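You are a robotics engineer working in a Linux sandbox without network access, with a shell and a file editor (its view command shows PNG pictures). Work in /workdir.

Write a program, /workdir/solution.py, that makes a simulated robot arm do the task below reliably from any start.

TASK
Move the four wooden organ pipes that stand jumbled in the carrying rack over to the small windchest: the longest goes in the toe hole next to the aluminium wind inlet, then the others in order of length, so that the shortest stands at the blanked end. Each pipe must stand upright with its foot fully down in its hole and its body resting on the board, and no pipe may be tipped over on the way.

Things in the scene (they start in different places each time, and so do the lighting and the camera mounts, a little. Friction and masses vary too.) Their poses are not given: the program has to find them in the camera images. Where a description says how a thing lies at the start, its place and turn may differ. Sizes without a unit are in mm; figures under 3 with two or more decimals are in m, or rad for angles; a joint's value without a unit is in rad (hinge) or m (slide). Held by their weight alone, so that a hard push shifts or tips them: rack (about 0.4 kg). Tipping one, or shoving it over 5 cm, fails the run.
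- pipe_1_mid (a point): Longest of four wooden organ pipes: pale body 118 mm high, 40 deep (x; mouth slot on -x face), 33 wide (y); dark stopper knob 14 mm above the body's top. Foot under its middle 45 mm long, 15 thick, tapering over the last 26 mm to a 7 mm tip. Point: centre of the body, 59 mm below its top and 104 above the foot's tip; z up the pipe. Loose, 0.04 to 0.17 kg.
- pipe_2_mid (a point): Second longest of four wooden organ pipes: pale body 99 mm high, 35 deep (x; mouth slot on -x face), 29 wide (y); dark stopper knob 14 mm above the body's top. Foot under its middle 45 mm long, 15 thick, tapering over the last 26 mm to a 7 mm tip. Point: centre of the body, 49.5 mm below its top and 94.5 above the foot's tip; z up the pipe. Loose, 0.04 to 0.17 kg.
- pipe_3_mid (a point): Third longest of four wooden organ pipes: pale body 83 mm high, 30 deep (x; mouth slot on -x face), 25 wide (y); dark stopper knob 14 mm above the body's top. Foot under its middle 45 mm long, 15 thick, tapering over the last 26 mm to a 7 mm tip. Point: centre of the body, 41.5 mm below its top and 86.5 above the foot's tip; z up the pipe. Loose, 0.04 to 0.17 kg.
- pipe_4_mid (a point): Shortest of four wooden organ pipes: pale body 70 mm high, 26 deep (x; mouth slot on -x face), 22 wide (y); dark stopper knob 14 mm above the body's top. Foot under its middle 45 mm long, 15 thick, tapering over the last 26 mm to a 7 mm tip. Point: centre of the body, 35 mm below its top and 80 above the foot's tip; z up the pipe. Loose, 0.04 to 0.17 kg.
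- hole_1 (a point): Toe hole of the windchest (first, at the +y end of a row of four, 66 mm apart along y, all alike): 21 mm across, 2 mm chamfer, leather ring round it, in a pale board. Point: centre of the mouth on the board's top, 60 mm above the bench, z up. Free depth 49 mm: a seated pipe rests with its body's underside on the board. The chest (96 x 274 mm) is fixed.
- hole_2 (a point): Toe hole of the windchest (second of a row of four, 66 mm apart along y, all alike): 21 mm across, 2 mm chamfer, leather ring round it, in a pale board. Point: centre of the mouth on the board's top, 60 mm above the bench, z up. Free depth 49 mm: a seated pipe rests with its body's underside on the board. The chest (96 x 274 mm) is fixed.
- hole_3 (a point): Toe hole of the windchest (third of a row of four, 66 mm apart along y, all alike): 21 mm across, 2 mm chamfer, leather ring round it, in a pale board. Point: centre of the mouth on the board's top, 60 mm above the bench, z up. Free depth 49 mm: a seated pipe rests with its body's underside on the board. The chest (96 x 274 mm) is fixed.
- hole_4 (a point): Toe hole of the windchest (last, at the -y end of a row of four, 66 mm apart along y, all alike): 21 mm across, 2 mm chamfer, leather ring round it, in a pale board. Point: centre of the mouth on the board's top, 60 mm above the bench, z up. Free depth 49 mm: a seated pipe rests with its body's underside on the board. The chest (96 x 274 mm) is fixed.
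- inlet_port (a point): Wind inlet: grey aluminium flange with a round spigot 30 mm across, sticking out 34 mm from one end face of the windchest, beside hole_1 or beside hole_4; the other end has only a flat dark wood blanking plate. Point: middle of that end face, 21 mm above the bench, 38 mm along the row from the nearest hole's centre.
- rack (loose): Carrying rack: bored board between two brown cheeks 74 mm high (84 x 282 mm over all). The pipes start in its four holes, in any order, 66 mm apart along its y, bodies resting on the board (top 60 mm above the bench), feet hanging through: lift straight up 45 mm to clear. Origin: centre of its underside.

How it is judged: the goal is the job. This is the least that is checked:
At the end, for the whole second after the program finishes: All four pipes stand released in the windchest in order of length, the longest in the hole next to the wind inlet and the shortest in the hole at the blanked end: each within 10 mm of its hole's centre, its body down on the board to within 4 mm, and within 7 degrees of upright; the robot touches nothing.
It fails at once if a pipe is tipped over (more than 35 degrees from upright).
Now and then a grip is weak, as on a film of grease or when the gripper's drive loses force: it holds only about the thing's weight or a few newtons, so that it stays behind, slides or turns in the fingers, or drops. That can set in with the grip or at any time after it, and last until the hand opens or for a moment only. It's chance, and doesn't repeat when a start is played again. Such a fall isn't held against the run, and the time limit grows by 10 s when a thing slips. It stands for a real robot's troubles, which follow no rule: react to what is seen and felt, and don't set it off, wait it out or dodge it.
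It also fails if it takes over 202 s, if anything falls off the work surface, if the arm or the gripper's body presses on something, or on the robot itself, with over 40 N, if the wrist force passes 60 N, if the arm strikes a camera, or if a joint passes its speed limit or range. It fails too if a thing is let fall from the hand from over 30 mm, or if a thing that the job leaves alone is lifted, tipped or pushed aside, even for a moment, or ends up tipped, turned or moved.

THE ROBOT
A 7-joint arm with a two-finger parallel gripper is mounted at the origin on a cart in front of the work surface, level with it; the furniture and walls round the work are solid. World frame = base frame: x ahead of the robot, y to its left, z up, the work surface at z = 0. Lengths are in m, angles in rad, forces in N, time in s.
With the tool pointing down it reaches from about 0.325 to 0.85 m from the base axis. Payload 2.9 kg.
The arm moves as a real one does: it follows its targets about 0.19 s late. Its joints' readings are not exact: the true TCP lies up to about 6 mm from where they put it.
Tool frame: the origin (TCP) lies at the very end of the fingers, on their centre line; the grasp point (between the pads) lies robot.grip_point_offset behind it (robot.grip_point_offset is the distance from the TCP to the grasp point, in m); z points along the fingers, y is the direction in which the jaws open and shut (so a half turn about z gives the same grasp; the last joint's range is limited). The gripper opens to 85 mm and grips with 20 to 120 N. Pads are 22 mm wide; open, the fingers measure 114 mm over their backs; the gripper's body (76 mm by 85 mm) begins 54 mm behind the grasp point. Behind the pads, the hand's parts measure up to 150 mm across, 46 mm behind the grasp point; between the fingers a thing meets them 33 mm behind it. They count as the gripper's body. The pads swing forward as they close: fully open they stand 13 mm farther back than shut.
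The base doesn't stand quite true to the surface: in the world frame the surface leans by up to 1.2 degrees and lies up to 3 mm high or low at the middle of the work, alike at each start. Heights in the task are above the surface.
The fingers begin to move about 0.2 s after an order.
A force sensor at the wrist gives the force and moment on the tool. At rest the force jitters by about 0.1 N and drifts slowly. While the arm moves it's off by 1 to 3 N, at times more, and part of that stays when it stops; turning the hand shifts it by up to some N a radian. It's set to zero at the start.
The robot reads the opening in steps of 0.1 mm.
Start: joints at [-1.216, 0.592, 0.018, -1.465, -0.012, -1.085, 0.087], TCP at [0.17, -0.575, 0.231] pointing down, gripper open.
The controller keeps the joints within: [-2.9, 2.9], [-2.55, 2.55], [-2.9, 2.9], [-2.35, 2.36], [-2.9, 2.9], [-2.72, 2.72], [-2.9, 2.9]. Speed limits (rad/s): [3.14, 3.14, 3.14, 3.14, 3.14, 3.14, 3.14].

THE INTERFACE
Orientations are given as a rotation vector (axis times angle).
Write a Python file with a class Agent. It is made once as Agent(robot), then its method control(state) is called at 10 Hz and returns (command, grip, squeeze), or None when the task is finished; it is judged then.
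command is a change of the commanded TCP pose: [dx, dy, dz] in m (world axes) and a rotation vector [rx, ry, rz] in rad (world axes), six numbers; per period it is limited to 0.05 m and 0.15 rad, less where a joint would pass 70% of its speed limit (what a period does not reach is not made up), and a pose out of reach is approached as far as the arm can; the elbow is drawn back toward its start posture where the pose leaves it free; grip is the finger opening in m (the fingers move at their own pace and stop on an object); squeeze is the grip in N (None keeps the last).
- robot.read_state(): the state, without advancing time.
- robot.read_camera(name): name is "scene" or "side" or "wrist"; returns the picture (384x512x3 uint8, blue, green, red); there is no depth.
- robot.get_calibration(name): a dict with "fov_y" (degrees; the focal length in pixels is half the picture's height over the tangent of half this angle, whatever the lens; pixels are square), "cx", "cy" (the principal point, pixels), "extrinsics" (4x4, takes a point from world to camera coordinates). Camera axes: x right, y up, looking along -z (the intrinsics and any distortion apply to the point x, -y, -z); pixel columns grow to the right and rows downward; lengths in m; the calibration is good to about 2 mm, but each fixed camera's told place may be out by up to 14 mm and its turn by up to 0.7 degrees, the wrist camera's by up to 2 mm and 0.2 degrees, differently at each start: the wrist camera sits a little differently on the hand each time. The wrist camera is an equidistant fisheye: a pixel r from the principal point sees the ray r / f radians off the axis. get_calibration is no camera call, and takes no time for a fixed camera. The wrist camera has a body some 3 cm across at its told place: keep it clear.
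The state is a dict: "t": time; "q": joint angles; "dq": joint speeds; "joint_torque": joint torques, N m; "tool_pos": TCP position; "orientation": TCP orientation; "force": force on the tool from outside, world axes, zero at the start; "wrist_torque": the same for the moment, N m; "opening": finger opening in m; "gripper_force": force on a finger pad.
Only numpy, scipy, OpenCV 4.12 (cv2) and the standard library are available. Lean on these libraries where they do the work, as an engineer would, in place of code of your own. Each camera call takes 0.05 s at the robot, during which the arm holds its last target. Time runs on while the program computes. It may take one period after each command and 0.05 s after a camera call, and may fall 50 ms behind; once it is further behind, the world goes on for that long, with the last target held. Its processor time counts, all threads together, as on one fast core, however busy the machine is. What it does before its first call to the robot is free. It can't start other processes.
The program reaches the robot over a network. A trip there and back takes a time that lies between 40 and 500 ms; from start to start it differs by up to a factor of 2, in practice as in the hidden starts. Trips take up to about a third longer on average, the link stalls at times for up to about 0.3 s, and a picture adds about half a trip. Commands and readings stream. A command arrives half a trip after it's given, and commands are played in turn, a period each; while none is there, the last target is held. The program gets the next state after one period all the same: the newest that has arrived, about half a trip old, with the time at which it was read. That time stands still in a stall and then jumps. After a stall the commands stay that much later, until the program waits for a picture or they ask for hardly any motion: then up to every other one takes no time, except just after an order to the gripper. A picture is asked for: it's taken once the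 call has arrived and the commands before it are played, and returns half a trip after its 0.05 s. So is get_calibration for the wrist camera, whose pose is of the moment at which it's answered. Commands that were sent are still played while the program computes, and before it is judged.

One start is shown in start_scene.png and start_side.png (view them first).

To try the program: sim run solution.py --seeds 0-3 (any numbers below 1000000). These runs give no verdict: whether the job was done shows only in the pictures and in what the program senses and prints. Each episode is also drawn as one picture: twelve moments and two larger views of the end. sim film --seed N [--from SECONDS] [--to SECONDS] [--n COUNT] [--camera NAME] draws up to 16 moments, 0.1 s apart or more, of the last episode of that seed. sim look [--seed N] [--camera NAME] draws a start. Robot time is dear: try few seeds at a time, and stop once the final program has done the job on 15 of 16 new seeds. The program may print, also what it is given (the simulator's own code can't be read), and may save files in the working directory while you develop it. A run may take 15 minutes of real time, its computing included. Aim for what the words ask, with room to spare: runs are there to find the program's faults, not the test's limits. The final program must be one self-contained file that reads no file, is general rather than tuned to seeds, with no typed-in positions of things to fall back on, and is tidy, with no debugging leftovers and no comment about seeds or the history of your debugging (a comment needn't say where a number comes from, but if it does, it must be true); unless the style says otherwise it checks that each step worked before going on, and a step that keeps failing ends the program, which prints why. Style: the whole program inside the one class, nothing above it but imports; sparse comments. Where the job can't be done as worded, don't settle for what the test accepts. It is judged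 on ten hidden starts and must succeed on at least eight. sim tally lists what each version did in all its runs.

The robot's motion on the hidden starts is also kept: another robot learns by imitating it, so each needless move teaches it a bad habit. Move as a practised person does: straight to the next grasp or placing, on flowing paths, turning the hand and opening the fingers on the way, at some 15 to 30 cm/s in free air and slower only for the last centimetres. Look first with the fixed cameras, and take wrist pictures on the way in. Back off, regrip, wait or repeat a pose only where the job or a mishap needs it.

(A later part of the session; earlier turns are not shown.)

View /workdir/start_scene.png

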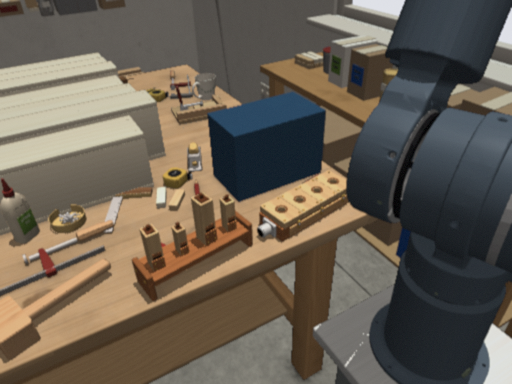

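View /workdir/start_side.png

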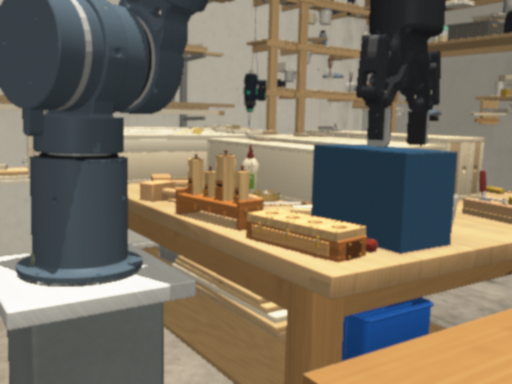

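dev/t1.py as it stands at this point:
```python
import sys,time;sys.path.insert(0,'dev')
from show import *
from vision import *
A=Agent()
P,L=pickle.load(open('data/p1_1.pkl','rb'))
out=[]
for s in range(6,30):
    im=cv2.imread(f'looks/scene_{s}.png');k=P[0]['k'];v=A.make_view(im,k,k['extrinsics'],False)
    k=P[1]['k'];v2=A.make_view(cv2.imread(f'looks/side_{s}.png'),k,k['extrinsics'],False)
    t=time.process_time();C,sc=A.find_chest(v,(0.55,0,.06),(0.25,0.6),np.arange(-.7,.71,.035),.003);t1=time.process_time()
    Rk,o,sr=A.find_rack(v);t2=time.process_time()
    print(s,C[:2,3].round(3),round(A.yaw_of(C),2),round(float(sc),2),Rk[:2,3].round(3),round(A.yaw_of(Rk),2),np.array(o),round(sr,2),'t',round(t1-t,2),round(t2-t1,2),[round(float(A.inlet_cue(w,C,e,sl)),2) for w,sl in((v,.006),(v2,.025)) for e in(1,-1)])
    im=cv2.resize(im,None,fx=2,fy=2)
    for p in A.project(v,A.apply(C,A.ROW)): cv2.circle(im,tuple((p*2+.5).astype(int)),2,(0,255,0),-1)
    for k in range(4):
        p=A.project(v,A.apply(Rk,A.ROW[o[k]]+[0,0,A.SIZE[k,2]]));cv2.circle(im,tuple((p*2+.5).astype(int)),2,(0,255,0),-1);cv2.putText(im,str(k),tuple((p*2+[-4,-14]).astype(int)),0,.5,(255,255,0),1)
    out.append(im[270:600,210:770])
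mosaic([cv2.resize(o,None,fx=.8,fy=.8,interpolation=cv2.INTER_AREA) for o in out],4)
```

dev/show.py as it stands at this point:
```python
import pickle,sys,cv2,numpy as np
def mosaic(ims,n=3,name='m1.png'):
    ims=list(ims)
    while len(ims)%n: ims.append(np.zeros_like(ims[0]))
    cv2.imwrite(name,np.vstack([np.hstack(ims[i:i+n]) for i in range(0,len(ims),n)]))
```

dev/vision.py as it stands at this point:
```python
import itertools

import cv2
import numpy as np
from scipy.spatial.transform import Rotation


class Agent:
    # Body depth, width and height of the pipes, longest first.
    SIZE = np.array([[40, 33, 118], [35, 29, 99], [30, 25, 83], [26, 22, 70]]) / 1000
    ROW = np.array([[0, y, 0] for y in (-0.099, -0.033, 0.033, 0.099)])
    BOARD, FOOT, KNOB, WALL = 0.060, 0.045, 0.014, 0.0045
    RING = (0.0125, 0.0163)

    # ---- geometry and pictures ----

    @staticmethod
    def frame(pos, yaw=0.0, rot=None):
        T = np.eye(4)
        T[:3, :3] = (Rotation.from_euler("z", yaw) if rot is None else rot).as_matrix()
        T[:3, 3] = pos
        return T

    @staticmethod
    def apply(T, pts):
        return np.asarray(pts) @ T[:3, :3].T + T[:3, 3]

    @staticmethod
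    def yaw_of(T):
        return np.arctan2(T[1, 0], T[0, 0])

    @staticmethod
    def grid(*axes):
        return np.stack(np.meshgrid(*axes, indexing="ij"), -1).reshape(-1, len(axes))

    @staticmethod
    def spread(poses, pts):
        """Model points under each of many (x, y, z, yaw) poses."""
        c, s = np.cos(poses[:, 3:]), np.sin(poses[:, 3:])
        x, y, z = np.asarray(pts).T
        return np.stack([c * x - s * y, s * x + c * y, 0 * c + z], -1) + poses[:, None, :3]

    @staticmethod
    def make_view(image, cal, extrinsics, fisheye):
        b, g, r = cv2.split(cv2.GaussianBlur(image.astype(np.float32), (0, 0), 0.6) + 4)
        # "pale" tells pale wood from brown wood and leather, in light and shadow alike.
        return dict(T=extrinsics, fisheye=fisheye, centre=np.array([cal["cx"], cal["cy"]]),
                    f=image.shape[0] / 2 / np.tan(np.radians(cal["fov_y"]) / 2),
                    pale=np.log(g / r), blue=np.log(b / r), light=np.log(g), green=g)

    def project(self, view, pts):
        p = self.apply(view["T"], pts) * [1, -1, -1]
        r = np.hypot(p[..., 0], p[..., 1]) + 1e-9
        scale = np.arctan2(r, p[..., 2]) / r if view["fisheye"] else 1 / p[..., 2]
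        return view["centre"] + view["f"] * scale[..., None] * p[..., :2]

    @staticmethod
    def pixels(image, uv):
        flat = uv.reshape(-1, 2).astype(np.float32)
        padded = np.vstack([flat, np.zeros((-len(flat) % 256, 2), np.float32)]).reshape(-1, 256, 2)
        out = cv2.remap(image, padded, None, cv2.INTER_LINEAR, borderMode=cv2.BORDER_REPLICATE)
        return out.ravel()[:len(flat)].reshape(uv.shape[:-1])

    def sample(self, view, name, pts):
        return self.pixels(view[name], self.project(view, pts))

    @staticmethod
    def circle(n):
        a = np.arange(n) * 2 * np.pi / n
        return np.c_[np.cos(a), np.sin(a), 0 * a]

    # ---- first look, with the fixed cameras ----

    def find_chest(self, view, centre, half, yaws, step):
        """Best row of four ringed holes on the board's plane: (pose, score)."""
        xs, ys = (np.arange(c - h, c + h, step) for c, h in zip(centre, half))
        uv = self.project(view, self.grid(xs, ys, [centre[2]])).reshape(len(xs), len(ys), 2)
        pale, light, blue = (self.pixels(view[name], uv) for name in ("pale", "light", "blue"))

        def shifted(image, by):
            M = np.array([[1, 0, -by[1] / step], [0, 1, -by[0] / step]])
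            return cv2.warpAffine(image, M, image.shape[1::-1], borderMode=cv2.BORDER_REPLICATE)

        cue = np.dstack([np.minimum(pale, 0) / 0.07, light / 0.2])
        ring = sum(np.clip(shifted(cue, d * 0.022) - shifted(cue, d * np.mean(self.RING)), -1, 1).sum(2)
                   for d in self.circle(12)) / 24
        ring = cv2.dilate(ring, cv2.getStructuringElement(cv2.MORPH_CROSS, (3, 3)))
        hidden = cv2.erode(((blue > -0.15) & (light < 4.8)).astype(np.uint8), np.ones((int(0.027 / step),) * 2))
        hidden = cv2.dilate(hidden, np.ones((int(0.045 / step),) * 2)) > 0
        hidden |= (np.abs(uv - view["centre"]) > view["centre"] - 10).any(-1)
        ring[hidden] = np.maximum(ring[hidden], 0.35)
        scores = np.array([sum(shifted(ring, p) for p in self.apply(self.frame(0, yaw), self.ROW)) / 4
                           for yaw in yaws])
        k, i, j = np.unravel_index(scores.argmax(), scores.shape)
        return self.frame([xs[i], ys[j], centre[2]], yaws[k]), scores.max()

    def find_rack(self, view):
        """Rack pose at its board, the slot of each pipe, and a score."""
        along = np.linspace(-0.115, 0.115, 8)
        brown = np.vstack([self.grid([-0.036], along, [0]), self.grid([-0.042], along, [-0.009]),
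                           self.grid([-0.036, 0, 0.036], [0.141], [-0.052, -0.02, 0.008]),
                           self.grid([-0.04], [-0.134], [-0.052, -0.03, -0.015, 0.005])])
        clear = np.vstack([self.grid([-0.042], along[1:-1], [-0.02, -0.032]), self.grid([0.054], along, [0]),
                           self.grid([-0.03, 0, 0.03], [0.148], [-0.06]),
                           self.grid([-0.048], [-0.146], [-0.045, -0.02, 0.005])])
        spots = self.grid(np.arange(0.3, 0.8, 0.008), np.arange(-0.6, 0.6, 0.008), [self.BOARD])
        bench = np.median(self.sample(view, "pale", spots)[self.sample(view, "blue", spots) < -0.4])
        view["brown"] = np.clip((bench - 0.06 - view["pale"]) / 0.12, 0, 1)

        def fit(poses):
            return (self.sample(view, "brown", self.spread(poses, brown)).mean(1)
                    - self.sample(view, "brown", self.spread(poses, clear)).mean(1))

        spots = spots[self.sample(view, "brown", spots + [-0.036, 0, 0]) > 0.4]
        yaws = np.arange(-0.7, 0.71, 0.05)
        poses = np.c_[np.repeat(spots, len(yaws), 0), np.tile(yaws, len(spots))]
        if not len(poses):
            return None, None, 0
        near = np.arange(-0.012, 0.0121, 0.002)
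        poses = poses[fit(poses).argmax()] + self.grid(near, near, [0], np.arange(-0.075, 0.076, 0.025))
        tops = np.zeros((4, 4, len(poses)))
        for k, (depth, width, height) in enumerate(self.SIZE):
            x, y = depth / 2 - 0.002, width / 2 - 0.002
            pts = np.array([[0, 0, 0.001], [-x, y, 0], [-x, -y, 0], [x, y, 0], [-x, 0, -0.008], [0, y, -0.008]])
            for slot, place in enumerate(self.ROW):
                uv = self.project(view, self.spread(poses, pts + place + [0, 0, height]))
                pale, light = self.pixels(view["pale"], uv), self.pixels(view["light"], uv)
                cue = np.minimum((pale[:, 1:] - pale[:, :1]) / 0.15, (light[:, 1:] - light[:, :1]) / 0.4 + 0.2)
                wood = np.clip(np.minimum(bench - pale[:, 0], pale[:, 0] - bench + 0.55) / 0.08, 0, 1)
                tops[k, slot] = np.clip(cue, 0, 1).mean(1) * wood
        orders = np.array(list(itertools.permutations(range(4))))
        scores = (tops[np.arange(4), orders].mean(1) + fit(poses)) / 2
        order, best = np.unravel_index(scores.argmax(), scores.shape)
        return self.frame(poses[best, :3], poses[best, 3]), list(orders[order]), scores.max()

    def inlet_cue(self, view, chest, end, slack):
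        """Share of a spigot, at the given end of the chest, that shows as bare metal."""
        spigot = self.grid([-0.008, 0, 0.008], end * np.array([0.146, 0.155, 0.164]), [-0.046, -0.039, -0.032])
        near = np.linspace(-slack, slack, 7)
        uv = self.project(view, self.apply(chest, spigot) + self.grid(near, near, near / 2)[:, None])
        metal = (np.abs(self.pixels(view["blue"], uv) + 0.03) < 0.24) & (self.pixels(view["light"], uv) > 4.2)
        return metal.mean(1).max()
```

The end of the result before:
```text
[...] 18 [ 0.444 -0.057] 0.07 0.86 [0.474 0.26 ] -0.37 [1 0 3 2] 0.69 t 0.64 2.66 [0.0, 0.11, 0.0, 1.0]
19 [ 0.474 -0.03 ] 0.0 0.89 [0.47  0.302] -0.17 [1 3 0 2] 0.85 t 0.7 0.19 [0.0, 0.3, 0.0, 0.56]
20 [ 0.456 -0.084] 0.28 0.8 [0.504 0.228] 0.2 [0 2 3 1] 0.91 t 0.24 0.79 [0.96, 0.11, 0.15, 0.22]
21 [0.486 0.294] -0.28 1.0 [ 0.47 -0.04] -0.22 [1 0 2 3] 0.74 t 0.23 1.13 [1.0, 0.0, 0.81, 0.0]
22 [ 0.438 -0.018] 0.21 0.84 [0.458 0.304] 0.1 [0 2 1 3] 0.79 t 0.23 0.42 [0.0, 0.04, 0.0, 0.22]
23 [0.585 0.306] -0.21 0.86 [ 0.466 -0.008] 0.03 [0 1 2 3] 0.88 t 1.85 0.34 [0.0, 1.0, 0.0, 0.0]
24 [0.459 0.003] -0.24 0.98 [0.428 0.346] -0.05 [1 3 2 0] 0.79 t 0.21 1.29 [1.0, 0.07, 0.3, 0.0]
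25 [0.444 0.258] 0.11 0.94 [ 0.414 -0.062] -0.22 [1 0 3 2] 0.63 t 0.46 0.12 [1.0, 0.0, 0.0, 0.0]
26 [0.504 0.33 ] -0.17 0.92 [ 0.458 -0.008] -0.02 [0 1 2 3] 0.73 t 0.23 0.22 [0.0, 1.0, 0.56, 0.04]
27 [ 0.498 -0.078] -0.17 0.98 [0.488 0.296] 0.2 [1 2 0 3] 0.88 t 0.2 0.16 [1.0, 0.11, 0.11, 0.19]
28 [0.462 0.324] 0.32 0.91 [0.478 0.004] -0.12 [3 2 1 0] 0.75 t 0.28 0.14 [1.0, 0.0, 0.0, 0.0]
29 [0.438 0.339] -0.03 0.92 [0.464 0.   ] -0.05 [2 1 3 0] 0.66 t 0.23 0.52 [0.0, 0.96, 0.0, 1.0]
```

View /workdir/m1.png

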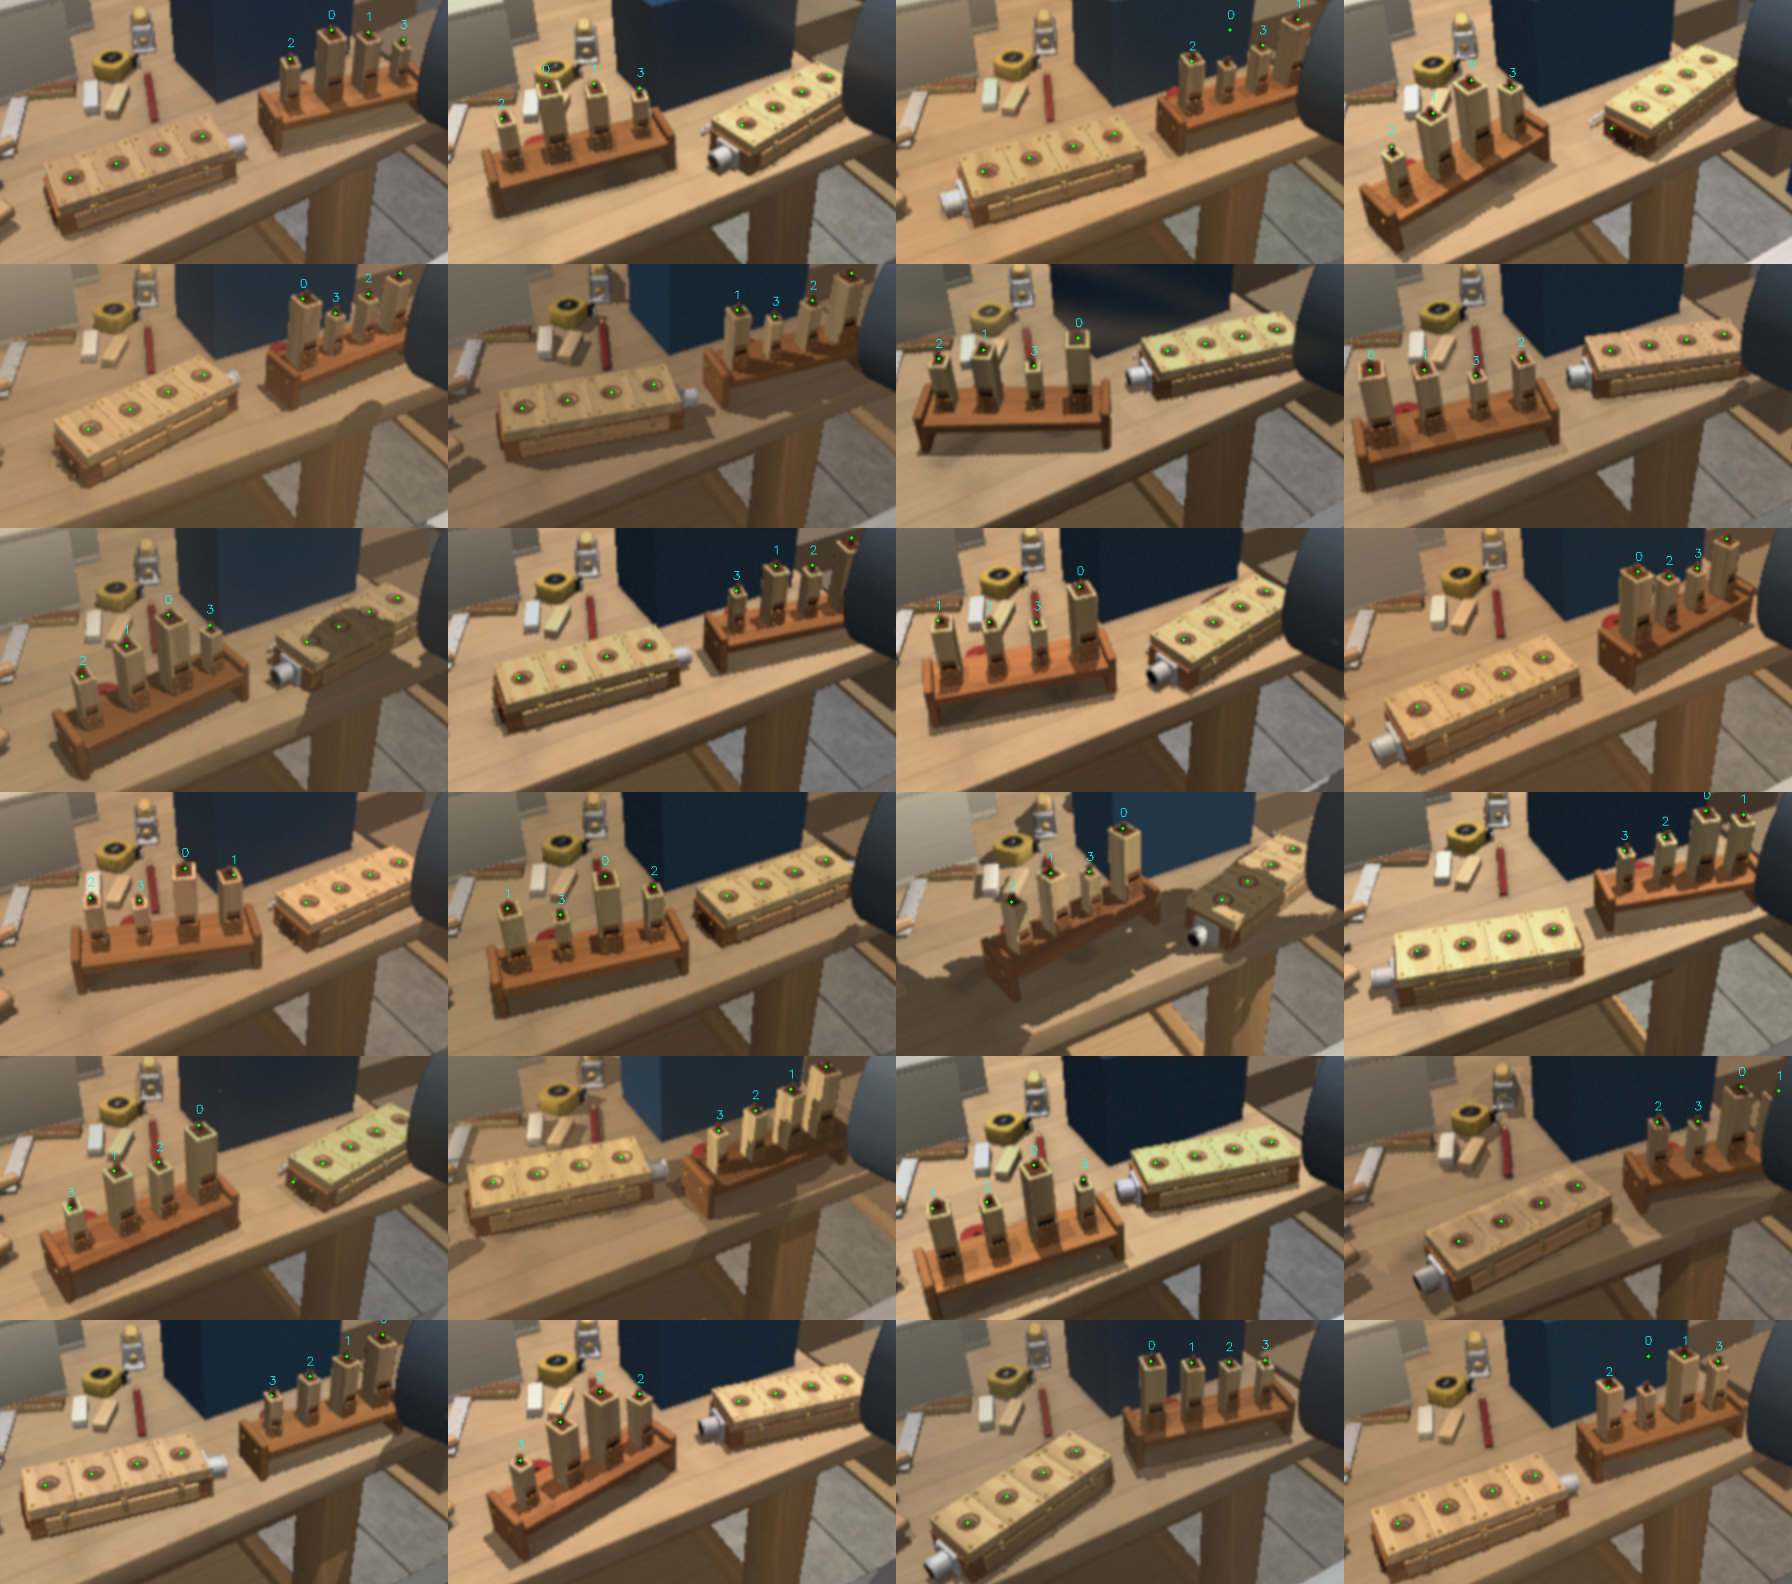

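```bash
cd /workdir; python3 - <<'E'
s=open('dev/vision.py').read()
s=s.replace('''        ring = cv2.dilate(ring, cv2.get''','''        ring -= np.clip((sum(shifted(pale, d * 0.022) for d in self.circle(6)) / 6 - pale - 0.1) / 0.1, 0, 1)
        ring = cv2.dilate(ring, cv2.get''')
s=s.replace('''                cue = np.minimum((pale[:, 1:] - pale[:, :1]) / 0.15, (light[:, 1:] - light[:, :1]) / 0.4 + 0.2)
                wood = np.clip(np.minimum(bench - pale[:, 0], pale[:, 0] - bench + 0.55) / 0.08, 0, 1)
''','''                cue = np.minimum((pale[:, 1:] - pale[:, :1]) / 0.15 + 0.3, (light[:, 1:] - light[:, :1]) / 0.4 + 0.2)
                wood = np.clip(np.minimum(bench + 0.1 - pale[:, 0], pale[:, 0] - bench + 0.55) / 0.08, 0, 1)
''')
s=s.replace('''        p = self.apply(view["T"], pts) * [1, -1, -1]
        r = np.hypot(p[..., 0], p[..., 1]) + 1e-9
        scale = np.arctan2(r, p[..., 2]) / r if view["fisheye"] else 1 / p[..., 2]
        return view["centre"] + view["f"] * scale[..., None] * p[..., :2]
''','''        pts = np.asarray(pts)
        x, y, z = cv2.transform(pts.reshape(-1, 1, 3), view["T"][:3])[:, 0].T
        r = np.sqrt(x * x + y * y) + 1e-9
        scale = view["f"] * (np.arctan2(r, -z) / r if view["fisheye"] else -1 / z)
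        uv = np.stack([view["centre"][0] + scale * x, view["centre"][1] - scale * y], -1)
        return uv.reshape(pts.shape[:-1] + (2,))
''')
s=s.replace('''        def fit(poses):
            return (self.sample(view, "brown", self.spread(poses, brown)).mean(1)
                    - self.sample(view, "brown", self.spread(poses, clear)).mean(1))
''','''        def fit(poses):
            return np.concatenate([self.sample(view, "brown", self.spread(part, brown)).mean(1)
                                   - self.sample(view, "brown", self.spread(part, clear)).mean(1)
                                   for part in np.array_split(poses, len(poses) // 300 + 1)])
''')
s+='''
    # ---- close looks, with the wrist camera ----

    def rim(self, k, inset, n):
        """Points round the top of pipe k, set in from its outline, and their outward normals."""
        x, y = self.SIZE[k, :2] / 2 - inset
        u = np.linspace(-0.75, 0.75, n)
        pts = np.vstack([self.grid([-x, x], u * (y + inset - self.WALL), [0]),
                         self.grid(u * (x + inset - self.WALL), [-y, y], [0])])
        out = np.vstack([self.grid([-1, 1], 0 * u, [0]), self.grid(0 * u, [-1, 1], [0])])
        return pts, out

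    def rim_score(self, view, k, poses):
        wood, stopper = (self.rim(k, self.WALL + side, 4)[0] for side in (-0.0016, 0.0016))
        return np.concatenate([
            np.clip((self.sample(view, "pale", self.spread(part, wood))
                     - self.sample(view, "pale", self.spread(part, stopper))) / 0.15, -1, 1).mean(1)
            for part in np.array_split(poses, len(poses) // 1000 + 1)])

    def fit_edges(self, view, pose, pts, out, sign, sigma, reach=3.0):
        """Move pose until the model's edges lie on the picture's: (pose, share of edges matched).

        sign is +1 where the picture gets paler along out, -1 where browner, 0 where only brightness
        tells; sigma is the prior spread of the pose's six coordinates, in its own frame.
        """
        def image_points(x, p):
            return self.project(view, self.apply(pose @ self.frame(x[:3], rot=Rotation.from_rotvec(x[3:])), p))

        x = np.zeros(6)
        along = np.cross([0, 0, 1], out)
        for reach in (reach, 2.0):
            uv = image_points(x, pts)
            normal = (image_points(x, pts + along * 1e-3) - uv)[:, ::-1] * [1, -1]
            normal *= np.sign((normal * (image_points(x, pts + out * 1e-3) - uv)).sum(1))[:, None]
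            normal /= np.linalg.norm(normal, axis=1)[:, None]
            steps = np.arange(-reach - 1, reach + 1.01, 0.25)
            line = uv[:, None] + steps[:, None] * normal[:, None]
            pale, green = self.pixels(view["pale"], line), self.pixels(view["green"], line)
            hue, slope = pale[:, 8:] - pale[:, :-8], green[:, 8:] - green[:, :-8]
            slope = np.where(sign[:, None] == 0, np.abs(slope), slope * sign[:, None])
            slope *= (sign[:, None] == 0) | (hue * sign[:, None] > 0.02)
            peak = slope.max(1)
            top = np.maximum(slope - 0.7 * peak[:, None], 0)
            offset = top @ steps[4:-4] / (top.sum(1) + 1e-9)
            good = (peak > 0.08 * green.mean(1)) & (np.abs(offset) < reach - 0.3)
            good &= self.pixels(view["seen"], uv) > 0.99
            target = uv + offset[:, None] * normal
            gap = lambda x: ((image_points(x, pts) - target) * normal).sum(1)
            J = np.array([(gap(x + e * 1e-5) - gap(x)) / 1e-5 for e in np.eye(6)]).T
            for scale in (2.0, 1.0, 0.6, 0.5):
                r = gap(x)
                w = good / (1 + (r / scale) ** 2)
                x = x - np.linalg.solve(J.T @ (J * w[:, None]) + np.diag(sigma ** -2.0),
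                                        J.T @ (w * r) + x / sigma ** 2)
        matched = good & (np.abs(gap(x)) < 0.8)
        return pose @ self.frame(x[:3], rot=Rotation.from_rotvec(x[3:])), matched

    def rim_edges(self, k):
        inner, out = self.rim(k, self.WALL, 8)
        outer, _ = self.rim(k, 0, 8)
        return np.vstack([inner, outer]), np.vstack([out, out]), np.repeat([1, -1], len(out))

    def find_top(self, view, k, guess, reach, turn=0.3):
        """Pose of the top of standing pipe k near a guess, and a score."""
        near = np.arange(-reach, reach + 1e-4, 0.002)
        poses = np.r_[guess[:3, 3], self.yaw_of(guess)] + self.grid(near, near, [0], np.arange(-turn, turn + 0.01, 0.15))
        best = poses[self.rim_score(view, k, poses).argmax()]
        near = np.arange(-0.0016, 0.0017, 0.0008)
        poses = best + self.grid(near, near, [0], np.arange(-0.12, 0.13, 0.04))
        scores = self.rim_score(view, k, poses)
        best = poses[scores.argmax()]
        top, matched = self.fit_edges(view, self.frame(best[:3], best[3]), *self.rim_edges(k),
                                      np.array([0.01, 0.01, 0.005, 1e-4, 1e-4, 0.2]))
        return top, scores.max(), matched.mean()

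    def fit_chest(self, view, chest):
        out = np.tile(self.circle(24), (4, 1))
        centres = np.repeat(self.ROW, 24, 0)
        return self.fit_edges(view, chest, centres + out * self.RING[1], out, np.ones(len(out)),
                              np.array([0.01, 0.01, 0.005, 1e-4, 1e-4, 0.05]))
'''
s=s.replace('light=np.log(g), green=g)','light=np.log(g), green=g, seen=np.ones_like(g))')
open('dev/vision.py','w').write(s)
E
sed -i 's/^A=Agent()/A=Agent();cv2.setNumThreads(1)/' dev/t1.py; python3 dev/t1.py
cat > dev/t2.py <<'E'
import sys,time;sys.path.insert(0,'dev')
from show import *
from vision import *
np.set_printoptions(precision=1,suppress=True,linewidth=160)
A=Agent();cv2.setNumThreads(1)
for j in range(3):
    P,L=pickle.load(open(f'data/p1_{j}.pkl','rb'))
    k=P[0]['k'];v=A.make_view(P[0]['im'],k,k['extrinsics'],False)
    C,sc=A.find_chest(v,(0.55,0,.06),(0.25,0.6),np.arange(-.7,.71,.035),.003)
    Rk,o,sr=A.find_rack(v);print('scene',C[:3,3]*1e3,np.degrees(A.yaw_of(C)),Rk[:3,3]*1e3,np.degrees(A.yaw_of(Rk)),np.array(o))
    for i,p in enumerate(P[3:]):
        if p['c']!='wrist' or p['k'] is None: continue
        w=A.make_view(p['im'],p['k'],p['k']['extrinsics'],True)
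        uv=A.project(w,C[:3,3])
        if 20<uv[1]<300:
            t=time.process_time()
            c,s=A.find_chest(w,C[:3,3],(.1,.21),A.yaw_of(C)+np.arange(-.08,.09,.02),.0015);c2,m=A.fit_chest(w,c)
            print(i,' chest',c[:3,3]*1e3,round(s,2),c2[:3,3]*1e3,np.degrees(A.yaw_of(c2)).round(1),m.reshape(4,-1).sum(1),round(time.process_time()-t,2))
        for kk in range(4):
            g=Rk@A.frame(A.ROW[o[kk]]+[0,0,A.SIZE[kk,2]]);uv=A.project(w,g[:3,3])
            if 30<uv[1]<290:
                t=time.process_time();T,s,m=A.find_top(w,kk,g,.03);t=time.process_time()-t
                oth=[round(float(A.find_top(w,q,Rk@A.frame(A.ROW[o[kk]]+[0,0,A.SIZE[q,2]]),.03)[1]),2) for q in range(4)]
                print(i,'   pipe',kk,uv[1].round(),(T[:3,3]-[0,0,A.SIZE[kk,2]])*1e3,np.degrees(A.yaw_of(T)).round(1),round(m,2),oth,round(t,2))
E
python3 dev/t2.py
```

```text
6 [0.471 0.306] -0.07 0.95 [ 0.452 -0.044] -0.12 [2 1 3 0] 0.7 t 2.24 0.06 [0.0, 1.0, 0.41, 1.0]
7 [0.426 0.042] 0.14 0.65 [0.502 0.306] -0.07 [2 1 3 0] 0.69 t 0.14 0.04 [0.0, 0.0, 0.0, 0.33]
8 [0.468 0.282] -0.1 0.9 [ 0.456 -0.048] -0.02 [2 0 3 1] 0.58 t 0.56 0.04 [1.0, 0.0, 0.0, 0.0]
9 [0.462 0.021] 0.32 0.86 [0.484 0.332] 0.28 [1 2 3 0] 0.85 t 0.11 0.04 [0.0, 0.0, 0.0, 0.63]
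10 [0.504 0.276] 0.14 0.84 [ 0.474 -0.066] 0.05 [3 0 1 2] 0.73 t 0.12 0.04 [0.0, 0.56, 0.11, 0.0]
11 [0.519 0.282] -0.24 0.96 [ 0.466 -0.048] -0.12 [0 3 1 2] 0.79 t 0.47 0.05 [0.0, 1.0, 0.63, 0.3]
12 [ 0.498 -0.042] -0.21 0.96 [0.518 0.316] -0.5 [0 2 3 1] 0.9 t 0.09 0.04 [1.0, 0.04, 0.96, 0.37]
13 [ 0.495 -0.033] -0.28 0.85 [0.49  0.336] -0.15 [3 2 0 1] 0.92 t 0.09 0.05 [1.0, 0.04, 1.0, 0.22]
14 [ 0.441 -0.054] 0.11 0.65 [0.446 0.292] 0.15 [1 2 3 0] 0.71 t 0.49 0.04 [0.89, 0.15, 0.0, 0.11]
15 [0.519 0.288] -0.14 0.96 [ 0.464 -0.046] -0.12 [0 2 1 3] 0.7 t 0.1 0.05 [0.0, 1.0, 0.44, 0.0]
16 [ 0.471 -0.03 ] 0.21 0.99 [0.526 0.308] -0.25 [0 3 2 1] 0.87 t 0.12 0.07 [0.96, 0.11, 0.0, 0.04]
17 [0.477 0.303] 0.04 0.99 [ 0.472 -0.04 ] 0.18 [3 0 2 1] 0.9 t 0.12 0.06 [1.0, 0.0, 0.0, 0.0]
18 [ 0.444 -0.057] 0.07 0.86 [0.476 0.26 ] -0.35 [1 0 3 2] 0.72 t 0.11 0.07 [0.0, 0.11, 0.0, 1.0]
19 [ 0.474 -0.03 ] 0.0 0.89 [0.47  0.302] -0.17 [1 3 0 2] 0.85 t 0.18 0.06 [0.0, 0.3, 0.0, 0.56]
20 [ 0.456 -0.084] 0.28 0.8 [0.504 0.226] 0.2 [0 2 3 1] 0.92 t 0.1 0.05 [0.96, 0.11, 0.15, 0.22]
21 [0.486 0.294] -0.28 1.0 [ 0.47 -0.04] -0.22 [1 0 2 3] 0.75 t 0.28 0.08 [1.0, 0.0, 0.81, 0.0]
22 [ 0.441 -0.018] 0.18 0.83 [0.458 0.304] 0.1 [0 2 1 3] 0.8 t 0.12 0.06 [0.0, 0.04, 0.0, 0.22]
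23 [0.585 0.306] -0.21 0.86 [ 0.466 -0.008] 0.03 [0 1 2 3] 0.88 t 0.13 0.04 [0.0, 1.0, 0.0, 0.0]
24 [0.429 0.336] -0.07 0.47 [0.428 0.346] -0.07 [1 3 2 0] 0.8 t 0.09 0.05 [0.0, 0.0, 0.0, 0.26]
25 [0.444 0.258] 0.11 0.94 [ 0.414 -0.062] -0.22 [1 0 3 2] 0.64 t 0.17 0.04 [1.0, 0.0, 0.0, 0.0]
26 [0.504 0.33 ] -0.17 0.92 [ 0.458 -0.008] -0.02 [0 1 2 3] 0.74 t 0.11 0.04 [0.0, 1.0, 0.56, 0.04]
27 [ 0.498 -0.078] -0.17 0.98 [0.488 0.296] 0.2 [1 2 0 3] 0.89 t 0.14 0.04 [1.0, 0.11, 0.11, 0.19]
28 [0.462 0.324] 0.32 0.91 [0.476 0.004] -0.12 [3 2 1 0] 0.78 t 0.1 0.05 [1.0, 0.0, 0.0, 0.0]
29 [0.438 0.339] -0.03 0.92 [0.458 0.004] -0.05 [1 3 0 2] 0.69 t 0.42 0.05 [0.0, 0.96, 0.0, 1.0]
scene [480. 297.  60.] 6.016056848873688 [442. -56.  60.] -5.729577951308202 [3 1 0 2]
1    pipe 1 271.0 [448.3 -79.3  58.2] -3.4 0.8 [0.48, 0.96, 0.74, 0.53] 0.01
1    pipe 2 213.0 [ 442.9 -144.5   55.6] -1.4 0.67 [0.38, 0.41, 0.92, 0.88] 0.01
5    pipe 0 274.0 [460.9  52.6  57.4] -12.2 0.75 [1.0, 0.73, 0.47, 0.51] 0.02
5    pipe 1 148.0 [448.  -77.   55.4] -3.6 0.88 [0.45, 0.63, 0.47, 0.48] 0.01
5    pipe 2 81.0 [ 442.6 -144.2   55.9] -2.6 1.0 [0.48, 0.55, 0.54, 0.63] 0.01
5    pipe 3 201.0 [453.3 -12.6  59.8] -11.2 0.61 [0.45, 0.5, 0.54, 0.79] 0.01
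7  chest [482. 306.  60.] 0.9 [481.9 305.   62.3] 7.8 [24 24 24 13] 0.04
7    pipe 0 120.0 [459.7  53.1  53.3] -11.8 0.72 [0.65, 0.5, 0.47, 0.46] 0.02
7    pipe 3 55.0 [451.7 -11.1  58. ] -9.7 0.86 [0.44, 0.42, 0.47, 0.49] 0.02
11  chest [482. 306.  60.] 0.99 [482.1 305.9  60.7] 7.9 [24 24 24 24] 0.03
13  chest [480.5 304.5  60. ] 1.0 [480.8 304.8  58.2] 8.1 [24 22 24 23] 0.03
15  chest [482.  304.5  60. ] 1.0 [482.  305.   61.9] 7.8 [24 24 24 24] 0.04
scene [483. -45.  60.] -4.010704565915727 [488. 286.  60.] -1.4323944878270194 [0 3 1 2]
1  chest [488.  -52.5  60. ] 0.81 [486.9 -55.7  60.2] -3.2 [22 24 24 24] 0.03
5  chest [492.5  16.5  60. ] 0.57 [492.1  14.7  53.2] -0.5 [ 5  4 24  0] 0.03
7  chest [ 435.5 -217.5   60. ] 0.43 [ 437.3 -218.2   59.5] -0.6 [3 3 3 4] 0.03
7    pipe 0 261.0 [488.2 190.2  54.9] 2.4 1.0 [0.99, 0.77, 0.5, 0.55] 0.01
11    pipe 0 81.0 [488.5 188.4  53.5] 2.7 0.91 [1.0, 0.63, 0.55, 0.7] 0.01
11    pipe 1 266.0 [488.7 386.6  58.4] 4.9 0.91 [0.39, 1.0, 0.8, 0.65] 0.01
11    pipe 2 147.0 [487.9 255.1  56.6] -5.6 0.98 [0.53, 0.56, 1.0, 0.92] 0.01
11    pipe 3 203.0 [487.1 321.   59.5] 1.5 0.86 [0.84, 0.61, 0.5, 0.82] 0.01
13    pipe 1 273.0 [487.3 386.4  54.9] 5.6 0.88 [0.41, 1.0, 0.68, 0.59] 0.01
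13    pipe 2 115.0 [487.5 254.2  52.7] -5.2 1.0 [0.71, 0.54, 1.0, 0.83] 0.01
13    pipe 3 191.0 [485.7 319.9  57.3] 3.1 0.88 [0.83, 0.71, 0.69, 1.0] 0.01
15    pipe 0 195.0 [488.8 188.8  55.3] 2.5 0.83 [1.0, 0.53, 0.52, 0.58] 0.01
15    pipe 2 252.0 [488.7 255.6  56.9] -6.6 0.75 [0.75, 0.61, 0.92, 0.8] 0.02
scene [429. -39.  60.] -12.032113697747258 [486. 294.  60.] -14.323944878270556 [2 1 3 0]
1  chest [465.5 -94.5  60. ] 0.96 [466.5 -93.1  57.9] -15.8 [24 23 24 23] 0.05
5  chest [467. -90.  60.] 0.99 [466.5 -89.7  56.2] -15.7 [23 24 24 24] 0.05
7  chest [464.  -88.5  60. ] 0.67 [463.4 -89.4  55.3] -15.9 [ 0  6 24 24] 0.03
7    pipe 3 248.0 [447.7 198.9  57.4] -14.7 0.64 [0.45, 0.51, 0.47, 0.72] 0.01
11    pipe 0 226.0 [483.7 329.1  53.6] -14.1 0.77 [0.54, 0.54, 0.49, 0.48] 0.01
11    pipe 1 159.0 [467.3 261.8  53.1] -13.3 0.97 [0.45, 1.0, 0.9, 0.53] 0.02
11    pipe 2 261.0 [500.6 391.2  57.8] -7.2 0.48 [0.33, 0.37, 0.53, 0.62] 0.01
11    pipe 3 93.0 [447.4 199.7  55.3] -14.9 0.66 [0.59, 0.56, 0.55, 1.0] 0.02
13    pipe 0 220.0 [482.7 327.5  52.5] -15.1 0.73 [0.79, 0.73, 0.53, 0.55] 0.01
13    pipe 1 129.0 [466.8 260.4  50.3] -12.5 0.92 [0.81, 1.0, 0.76, 0.55] 0.01
13    pipe 2 267.0 [499.1 389.6  56.1] -9.9 0.41 [0.45, 0.46, 0.59, 0.57] 0.01
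13    pipe 3 47.0 [447.  197.8  54. ] -14.5 0.64 [0.72, 0.51, 0.67, 1.0] 0.01
15    pipe 1 269.0 [467.8 264.3  53.6] -12.9 0.72 [0.67, 0.68, 0.48, 0.53] 0.01
15    pipe 3 188.0 [448.1 200.6  54.7] -16.4 0.83 [0.65, 0.47, 0.59, 0.97] 0.01
```

```bash
cd /workdir; python3 - <<'E'
s=open('dev/vision.py').read()
a=s.index('        cue = np.dstack'); b=s.index('    def find_rack')
s=s[:a]+'''        cue = np.dstack([np.minimum(pale, 0) / 0.07, light / 0.2])
        sides = [np.clip(shifted(cue, d * 0.022) - shifted(cue, d * np.mean(self.RING)), -1, 1) for d in self.circle(12)]
        sides = np.array(sides) @ np.float32([0.5, 0.5])
        ring = cv2.dilate(sides.mean(0) - sides.std(0), cv2.getStructuringElement(cv2.MORPH_CROSS, (3, 3)))
        hidden = cv2.erode(((blue > -0.15) & (light < 4.8)).astype(np.uint8), np.ones((int(0.027 / step),) * 2))
        hidden |= self.pixels(view["seen"], uv) < 0.5
        hidden |= (np.abs(uv - view["centre"]) > view["centre"]).any(-1)
        hidden = cv2.dilate(hidden, np.ones((int(0.055 / step),) * 2)) > 0
        ring[hidden] = np.maximum(ring[hidden], 0.25)
        best = (-np.inf,)
        for yaw, scale in itertools.product(yaws, (0.975, 1, 1.025)):
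            scores = sum(shifted(ring, p) for p in self.apply(self.frame(0, yaw), self.ROW * scale)) / 4
            best = max(best, (scores.max(), scores.argmax(), yaw))
        i, j = np.unravel_index(best[1], ring.shape)
        return self.frame([xs[i], ys[j], centre[2]], best[2]), best[0]

'''+s[b:]
a=s.index('    def rim_score'); b=s.index('    def fit_edges')
s=s[:a]+'''    def rim_score(self, view, k, poses):
        pts = np.vstack([self.rim(k, self.WALL + side, 4)[0] for side in (-0.0015, 0.0015)])
        scores = []
        for part in np.array_split(poses, len(poses) // 500 + 1):
            uv = self.project(view, self.spread(part, pts)).reshape(len(part), 2, -1, 2)
            pale, light = self.pixels(view["pale"], uv), self.pixels(view["light"], uv)
            cue = np.minimum((pale[:, 0] - pale[:, 1]) / 0.08, (light[:, 0] - light[:, 1]) / 0.3)
            scores.append(np.clip(cue, 0, 1).mean(1))
        return np.concatenate(scores)

'''+s[b:]
open('dev/vision.py','w').write(s)
s=open('dev/t2.py').read()
s=s.replace("oth=[round(float(A.find_top(w,q,Rk@A.frame(A.ROW[o[kk]]+[0,0,A.SIZE[q,2]]),.03)[1]),2) for q in range(4)]","oth=['%.2f/%.2f/%d'%(r[1],r[2],(r[0][2,3]-A.SIZE[q,2])*1e3) for q in range(4) for r in [A.find_top(w,q,Rk@A.frame(A.ROW[o[kk]]+[0,0,A.SIZE[q,2]]),.03)]]")
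open('dev/t2.py','w').write(s)
E
python3 dev/t1.py; python3 dev/t2.py
```

```text
6 [0.471 0.306] -0.07 0.9 [ 0.452 -0.044] -0.12 [2 1 3 0] 0.7 t 0.68 0.06 [0.0, 1.0, 0.41, 1.0]
7 [ 0.435 -0.021] 0.18 0.79 [0.502 0.306] -0.07 [2 1 3 0] 0.69 t 0.55 0.04 [0.85, 0.11, 0.0, 0.3]
8 [0.468 0.282] -0.1 0.87 [ 0.456 -0.048] -0.02 [2 0 3 1] 0.58 t 0.26 0.06 [1.0, 0.0, 0.0, 0.0]
9 [ 0.48  -0.039] 0.28 0.84 [0.484 0.332] 0.28 [1 2 3 0] 0.85 t 0.21 0.04 [0.0, 0.07, 0.0, 0.63]
10 [0.504 0.276] 0.14 0.78 [ 0.474 -0.066] 0.05 [3 0 1 2] 0.73 t 0.23 0.06 [0.0, 0.56, 0.11, 0.0]
11 [0.519 0.282] -0.28 0.93 [ 0.466 -0.048] -0.12 [0 3 1 2] 0.79 t 0.22 0.04 [0.0, 1.0, 0.67, 0.3]
12 [ 0.498 -0.042] -0.17 0.9 [0.518 0.316] -0.5 [0 2 3 1] 0.9 t 0.22 0.05 [1.0, 0.11, 0.85, 0.37]
13 [ 0.495 -0.033] -0.31 0.76 [0.49  0.336] -0.15 [3 2 0 1] 0.92 t 0.38 0.05 [1.0, 0.04, 1.0, 0.22]
14 [ 0.441 -0.054] 0.11 0.57 [0.446 0.292] 0.15 [1 2 3 0] 0.71 t 0.76 0.06 [0.89, 0.15, 0.0, 0.11]
15 [0.519 0.288] -0.14 0.96 [ 0.464 -0.046] -0.12 [0 2 1 3] 0.7 t 0.28 0.05 [0.0, 1.0, 0.44, 0.0]
16 [ 0.471 -0.03 ] 0.21 0.99 [0.526 0.308] -0.25 [0 3 2 1] 0.87 t 0.25 0.06 [0.96, 0.11, 0.0, 0.04]
17 [0.477 0.303] 0.04 0.96 [ 0.472 -0.04 ] 0.18 [3 0 2 1] 0.9 t 0.23 0.07 [1.0, 0.0, 0.0, 0.0]
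18 [ 0.444 -0.06 ] 0.07 0.83 [0.476 0.26 ] -0.35 [1 0 3 2] 0.72 t 0.24 0.05 [0.0, 0.19, 0.0, 1.0]
19 [ 0.474 -0.03 ] 0.0 0.8 [0.47  0.302] -0.17 [1 3 0 2] 0.85 t 0.32 0.05 [0.0, 0.3, 0.0, 0.56]
20 [ 0.456 -0.084] 0.28 0.65 [0.504 0.226] 0.2 [0 2 3 1] 0.92 t 0.27 0.04 [0.96, 0.11, 0.15, 0.22]
21 [0.483 0.294] -0.28 1.0 [ 0.47 -0.04] -0.22 [1 0 2 3] 0.75 t 0.37 0.05 [1.0, 0.0, 0.74, 0.0]
22 [ 0.453 -0.081] 0.18 0.76 [0.458 0.304] 0.1 [0 2 1 3] 0.8 t 0.2 0.05 [0.0, 0.07, 0.0, 0.48]
23 [0.585 0.306] -0.21 0.72 [ 0.466 -0.008] 0.03 [0 1 2 3] 0.88 t 0.2 0.06 [0.0, 1.0, 0.0, 0.0]
24 [0.459 0.003] -0.24 0.97 [0.428 0.346] -0.07 [1 3 2 0] 0.8 t 0.26 0.05 [1.0, 0.07, 0.3, 0.0]
25 [0.444 0.258] 0.11 0.93 [ 0.414 -0.062] -0.22 [1 0 3 2] 0.64 t 0.2 0.04 [1.0, 0.0, 0.0, 0.0]
26 [0.504 0.33 ] -0.17 0.86 [ 0.458 -0.008] -0.02 [0 1 2 3] 0.74 t 0.25 0.04 [0.0, 1.0, 0.56, 0.04]
27 [ 0.498 -0.078] -0.21 0.96 [0.488 0.296] 0.2 [1 2 0 3] 0.89 t 0.2 0.04 [1.0, 0.11, 0.22, 0.15]
28 [0.462 0.327] 0.32 0.86 [0.476 0.004] -0.12 [3 2 1 0] 0.78 t 0.28 0.05 [1.0, 0.0, 0.0, 0.0]
29 [0.438 0.339] -0.03 0.87 [0.458 0.004] -0.05 [1 3 0 2] 0.69 t 0.2 0.09 [0.0, 0.96, 0.0, 1.0]
scene [480. 297.  60.] 6.016056848873688 [442. -56.  60.] -5.729577951308202 [3 1 0 2]
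1    pipe 1 271.0 [448.3 -79.3  58.2] -3.4 0.8 ['0.43/0.27/61', '1.00/0.80/58', '0.95/0.42/60', '0.59/0.30/59'] 0.01
1    pipe 2 213.0 [ 442.9 -144.5   55.6] -1.6 0.69 ['0.34/0.16/59', '0.45/0.45/60', '0.99/0.69/55', '1.00/0.48/64'] 0.01
5    pipe 0 274.0 [460.9  52.6  57.5] -12.2 0.75 ['1.00/0.75/57', '0.87/0.25/60', '0.53/0.27/60', '0.41/0.25/60'] 0.01
5    pipe 1 148.0 [448.  -77.   55.4] -3.6 0.88 ['0.43/0.20/59', '1.00/0.88/55', '0.80/0.50/61', '0.56/0.17/60'] 0.01
5    pipe 2 81.0 [ 442.6 -144.2   55.9] -2.6 1.0 ['0.56/0.38/66', '0.47/0.31/59', '0.92/1.00/55', '0.98/0.25/66'] 0.01
5    pipe 3 201.0 [453.2 -12.5  59.7] -11.2 0.62 ['0.42/0.28/60', '0.59/0.34/58', '0.47/0.23/59', '0.92/0.62/59'] 0.01
7  chest [482. 306.  60.] 0.81 [481.9 305.   62.2] 7.8 [24 24 24 12] 0.05
7    pipe 0 120.0 [459.7  53.1  53.3] -11.8 0.72 ['0.99/0.72/53', '0.68/0.31/60', '0.53/0.38/60', '0.52/0.48/61'] 0.02
7    pipe 3 55.0 [451.7 -11.1  58. ] -9.7 0.84 ['0.42/0.33/64', '0.36/0.19/59', '0.50/0.33/63', '0.83/0.84/58'] 0.01
11  chest [482. 306.  60.] 0.98 [482.1 305.9  60.7] 7.9 [24 24 24 24] 0.05
13  chest [480.5 304.5  60. ] 1.0 [480.8 304.8  58.2] 8.1 [24 22 24 23] 0.05
15  chest [482. 306.  60.] 1.0 [482.  305.   61.9] 7.8 [24 24 24 24] 0.05
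scene [483. -45.  60.] -4.010704565915727 [488. 286.  60.] -1.4323944878270194 [0 3 1 2]
1  chest [488. -57.  60.] 0.96 [486.9 -55.8  60.2] -3.2 [22 24 24 24] 0.06
5  chest [485.  -55.5  60. ] 0.94 [486.5 -54.2  58.7] -3.1 [24 24 24 24] 0.05
7  chest [485. -51.  60.] 0.81 [485.1 -52.3  56.3] -3.1 [ 0 24 24 24] 0.05
7    pipe 0 261.0 [488.2 190.2  55. ] 2.5 1.0 ['1.00/1.00/54', '0.94/0.25/62', '0.54/0.44/60', '0.57/0.28/60'] 0.01
11    pipe 0 81.0 [488.5 188.4  53.6] 2.7 0.91 ['1.00/0.91/53', '0.69/0.50/61', '0.55/0.48/61', '0.62/0.44/59'] 0.01
11    pipe 1 266.0 [488.7 386.5  58.5] 4.8 0.91 ['0.51/0.52/62', '1.00/0.91/58', '0.96/0.50/60', '0.64/0.25/60'] 0.02
11    pipe 2 147.0 [488.  255.2  56.6] -5.6 0.97 ['0.42/0.28/60', '0.45/0.31/59', '1.00/0.97/56', '1.00/0.33/66'] 0.01
11    pipe 3 203.0 [487.1 321.   59.5] 1.5 0.86 ['0.72/0.17/62', '0.57/0.19/59', '0.51/0.19/60', '0.96/0.86/59'] 0.01
13    pipe 1 273.0 [487.3 386.4  55. ] 5.6 0.84 ['0.51/0.47/58', '1.00/0.84/55', '0.82/0.17/60', '0.65/0.33/59'] 0.01
13    pipe 2 115.0 [487.5 254.2  52.7] -5.2 1.0 ['0.48/0.33/59', '0.44/0.30/60', '1.00/1.00/52', '0.97/0.28/69'] 0.02
13    pipe 3 191.0 [485.7 319.9  57.3] 2.4 0.89 ['0.72/0.16/61', '0.58/0.09/62', '0.58/0.17/59', '1.00/0.89/57'] 0.02
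15    pipe 0 195.0 [488.8 188.8  55.4] 2.4 0.83 ['1.00/0.83/55', '0.60/0.36/61', '0.56/0.27/60', '0.58/0.48/61'] 0.02
15    pipe 2 252.0 [488.7 255.6  56.9] -6.6 0.75 ['0.52/0.27/60', '0.50/0.25/60', '0.96/0.75/56', '0.92/0.38/60'] 0.02
scene [477. -87.  60.] -14.037465980705143 [486. 294.  60.] -14.323944878270556 [2 1 3 0]
1  chest [467.  -94.5  60. ] 0.89 [466.5 -93.1  57.9] -15.8 [24 23 24 23] 0.05
5  chest [467. -90.  60.] 0.98 [466.5 -89.7  56.2] -15.7 [23 24 24 24] 0.04
7    pipe 3 248.0 [447.6 199.   57.2] -14.1 0.64 ['0.44/0.30/54', '0.45/0.30/62', '0.48/0.44/60', '0.84/0.64/57'] 0.02
11    pipe 0 226.0 [483.7 329.1  53.6] -14.1 0.77 ['0.88/0.77/53', '0.85/0.39/60', '0.53/0.41/60', '0.64/0.30/61'] 0.01
11    pipe 1 159.0 [467.3 261.8  53.1] -13.3 0.97 ['0.45/0.44/60', '1.00/0.97/53', '0.97/0.50/61', '0.59/0.36/60'] 0.01
11    pipe 2 261.0 [500.6 391.1  58. ] -7.9 0.48 ['0.46/0.11/59', '0.55/0.23/60', '0.86/0.48/58', '0.92/0.30/60'] 0.01
11    pipe 3 93.0 [447.4 199.7  55.3] -14.9 0.66 ['0.50/0.14/56', '0.49/0.23/60', '0.52/0.17/58', '0.99/0.66/55'] 0.01
13    pipe 0 220.0 [482.7 327.5  52.5] -15.1 0.73 ['0.98/0.73/52', '0.63/0.20/60', '0.55/0.33/60', '0.55/0.27/59'] 0.01
13    pipe 1 129.0 [466.8 260.4  50.3] -12.5 0.92 ['0.76/0.19/62', '1.00/0.92/50', '0.75/0.50/62', '0.56/0.34/61'] 0.01
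13    pipe 2 267.0 [498.9 389.4  56.4] -9.6 0.45 ['0.41/0.12/60', '0.61/0.23/58', '0.91/0.45/56', '0.85/0.25/59'] 0.02
13    pipe 3 47.0 [447.  197.8  54. ] -14.3 0.64 ['0.65/0.27/65', '0.51/0.38/65', '0.59/0.22/58', '1.00/0.64/53'] 0.02
15    pipe 1 269.0 [467.8 264.3  53.6] -12.9 0.72 ['0.46/0.25/59', '0.99/0.72/53', '0.65/0.38/60', '0.61/0.36/60'] 0.01
15    pipe 3 188.0 [448.1 200.5  54.7] -15.8 0.83 ['0.58/0.36/49', '0.49/0.28/62', '0.55/0.39/63', '0.95/0.83/54'] 0.01
```

```bash
cd /workdir; cat > dev/t3.py <<'E'
import sys,time;sys.path.insert(0,'dev')
from show import *
from vision import *
np.set_printoptions(precision=1,suppress=True,linewidth=160)
A=Agent();cv2.setNumThreads(1)
for j in range(3):
    P,L=pickle.load(open(f'data/p1_{j}.pkl','rb'))
    W=[p for p in P[3:] if p['c']=='wrist' and p['k']]
    p=W[1];w=A.make_view(p['im'],p['k'],p['k']['extrinsics'],True)
    xs=np.arange(.53,.66,.001)
    for y in(-.15,-.05):
        b=A.sample(w,'blue',A.grid(xs,[y],[0]));print('box',xs[np.argmax(b>0)]*1e3,end=' ')
    print()
    k=P[0]['k'];v=A.make_view(P[0]['im'],k,k['extrinsics'],False);Rk,o,sr=A.find_rack(v)
    for p in W:
        w=A.make_view(p['im'],p['k'],p['k']['extrinsics'],True)
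        for kk in range(4):
            g=Rk@A.frame(A.ROW[o[kk]]+[0,0,A.SIZE[kk,2]]);uv=A.project(w,g[:3,3])
            if 60<uv[1]<200:
                T,s,m=A.find_top(w,kk,g,.03);T[2,3]=.058+A.SIZE[kk,2]
                u=np.arange(-.03,.03,.0001);r=[]
                for ax in(0,1):
                    pts=np.zeros((len(u),3));pts[:,ax]=u;pts[:,1-ax]=A.SIZE[kk,1-ax]/2-.0065
                    gr=np.gradient(A.sample(w,'green',A.apply(T,pts)));gr=cv2.GaussianBlur(gr[:,None],(0,0),4)[:,0];h=A.SIZE[kk,ax]/2
                    def pk(c,sg):
                        m=np.abs(u-c)<.0025;return u[m][np.argmax(sg*gr[m])]
                    r+=[(pk(h,-1)-pk(-h,1))-2*h,h-(pk(h-.0045,1)-pk(-h+.0045,-1))/2]
                print(kk,np.array(r)*1e3)
E
python3 dev/t3.py
```

```text
box 605.0000000000001 box 606.0000000000001 
1 [-0.2  4.9  0.8  5.1]
2 [ 0.1  5.1 -0.2  5. ]
0 [-2.3  5.1  4.9  4.9]
box 610.0000000000001 box 608.0000000000001 
0 [-1.2  4.8 -0.3  5. ]
2 [-0.   5.  -0.3  5. ]
2 [-0.6  5.1 -0.6  5.1]
3 [0.1 5.3 0.3 4.7]
0 [-0.5  4.7 -0.4  4.8]
box 605.0000000000001 box 606.0000000000001 
1 [-0.5  5.3 -0.   5.1]
3 [-0.4  5.5 -0.2  5.1]
1 [-1.4  5.3 -1.1  5.2]
3 [-1.4  5.  -0.8  5. ]
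```

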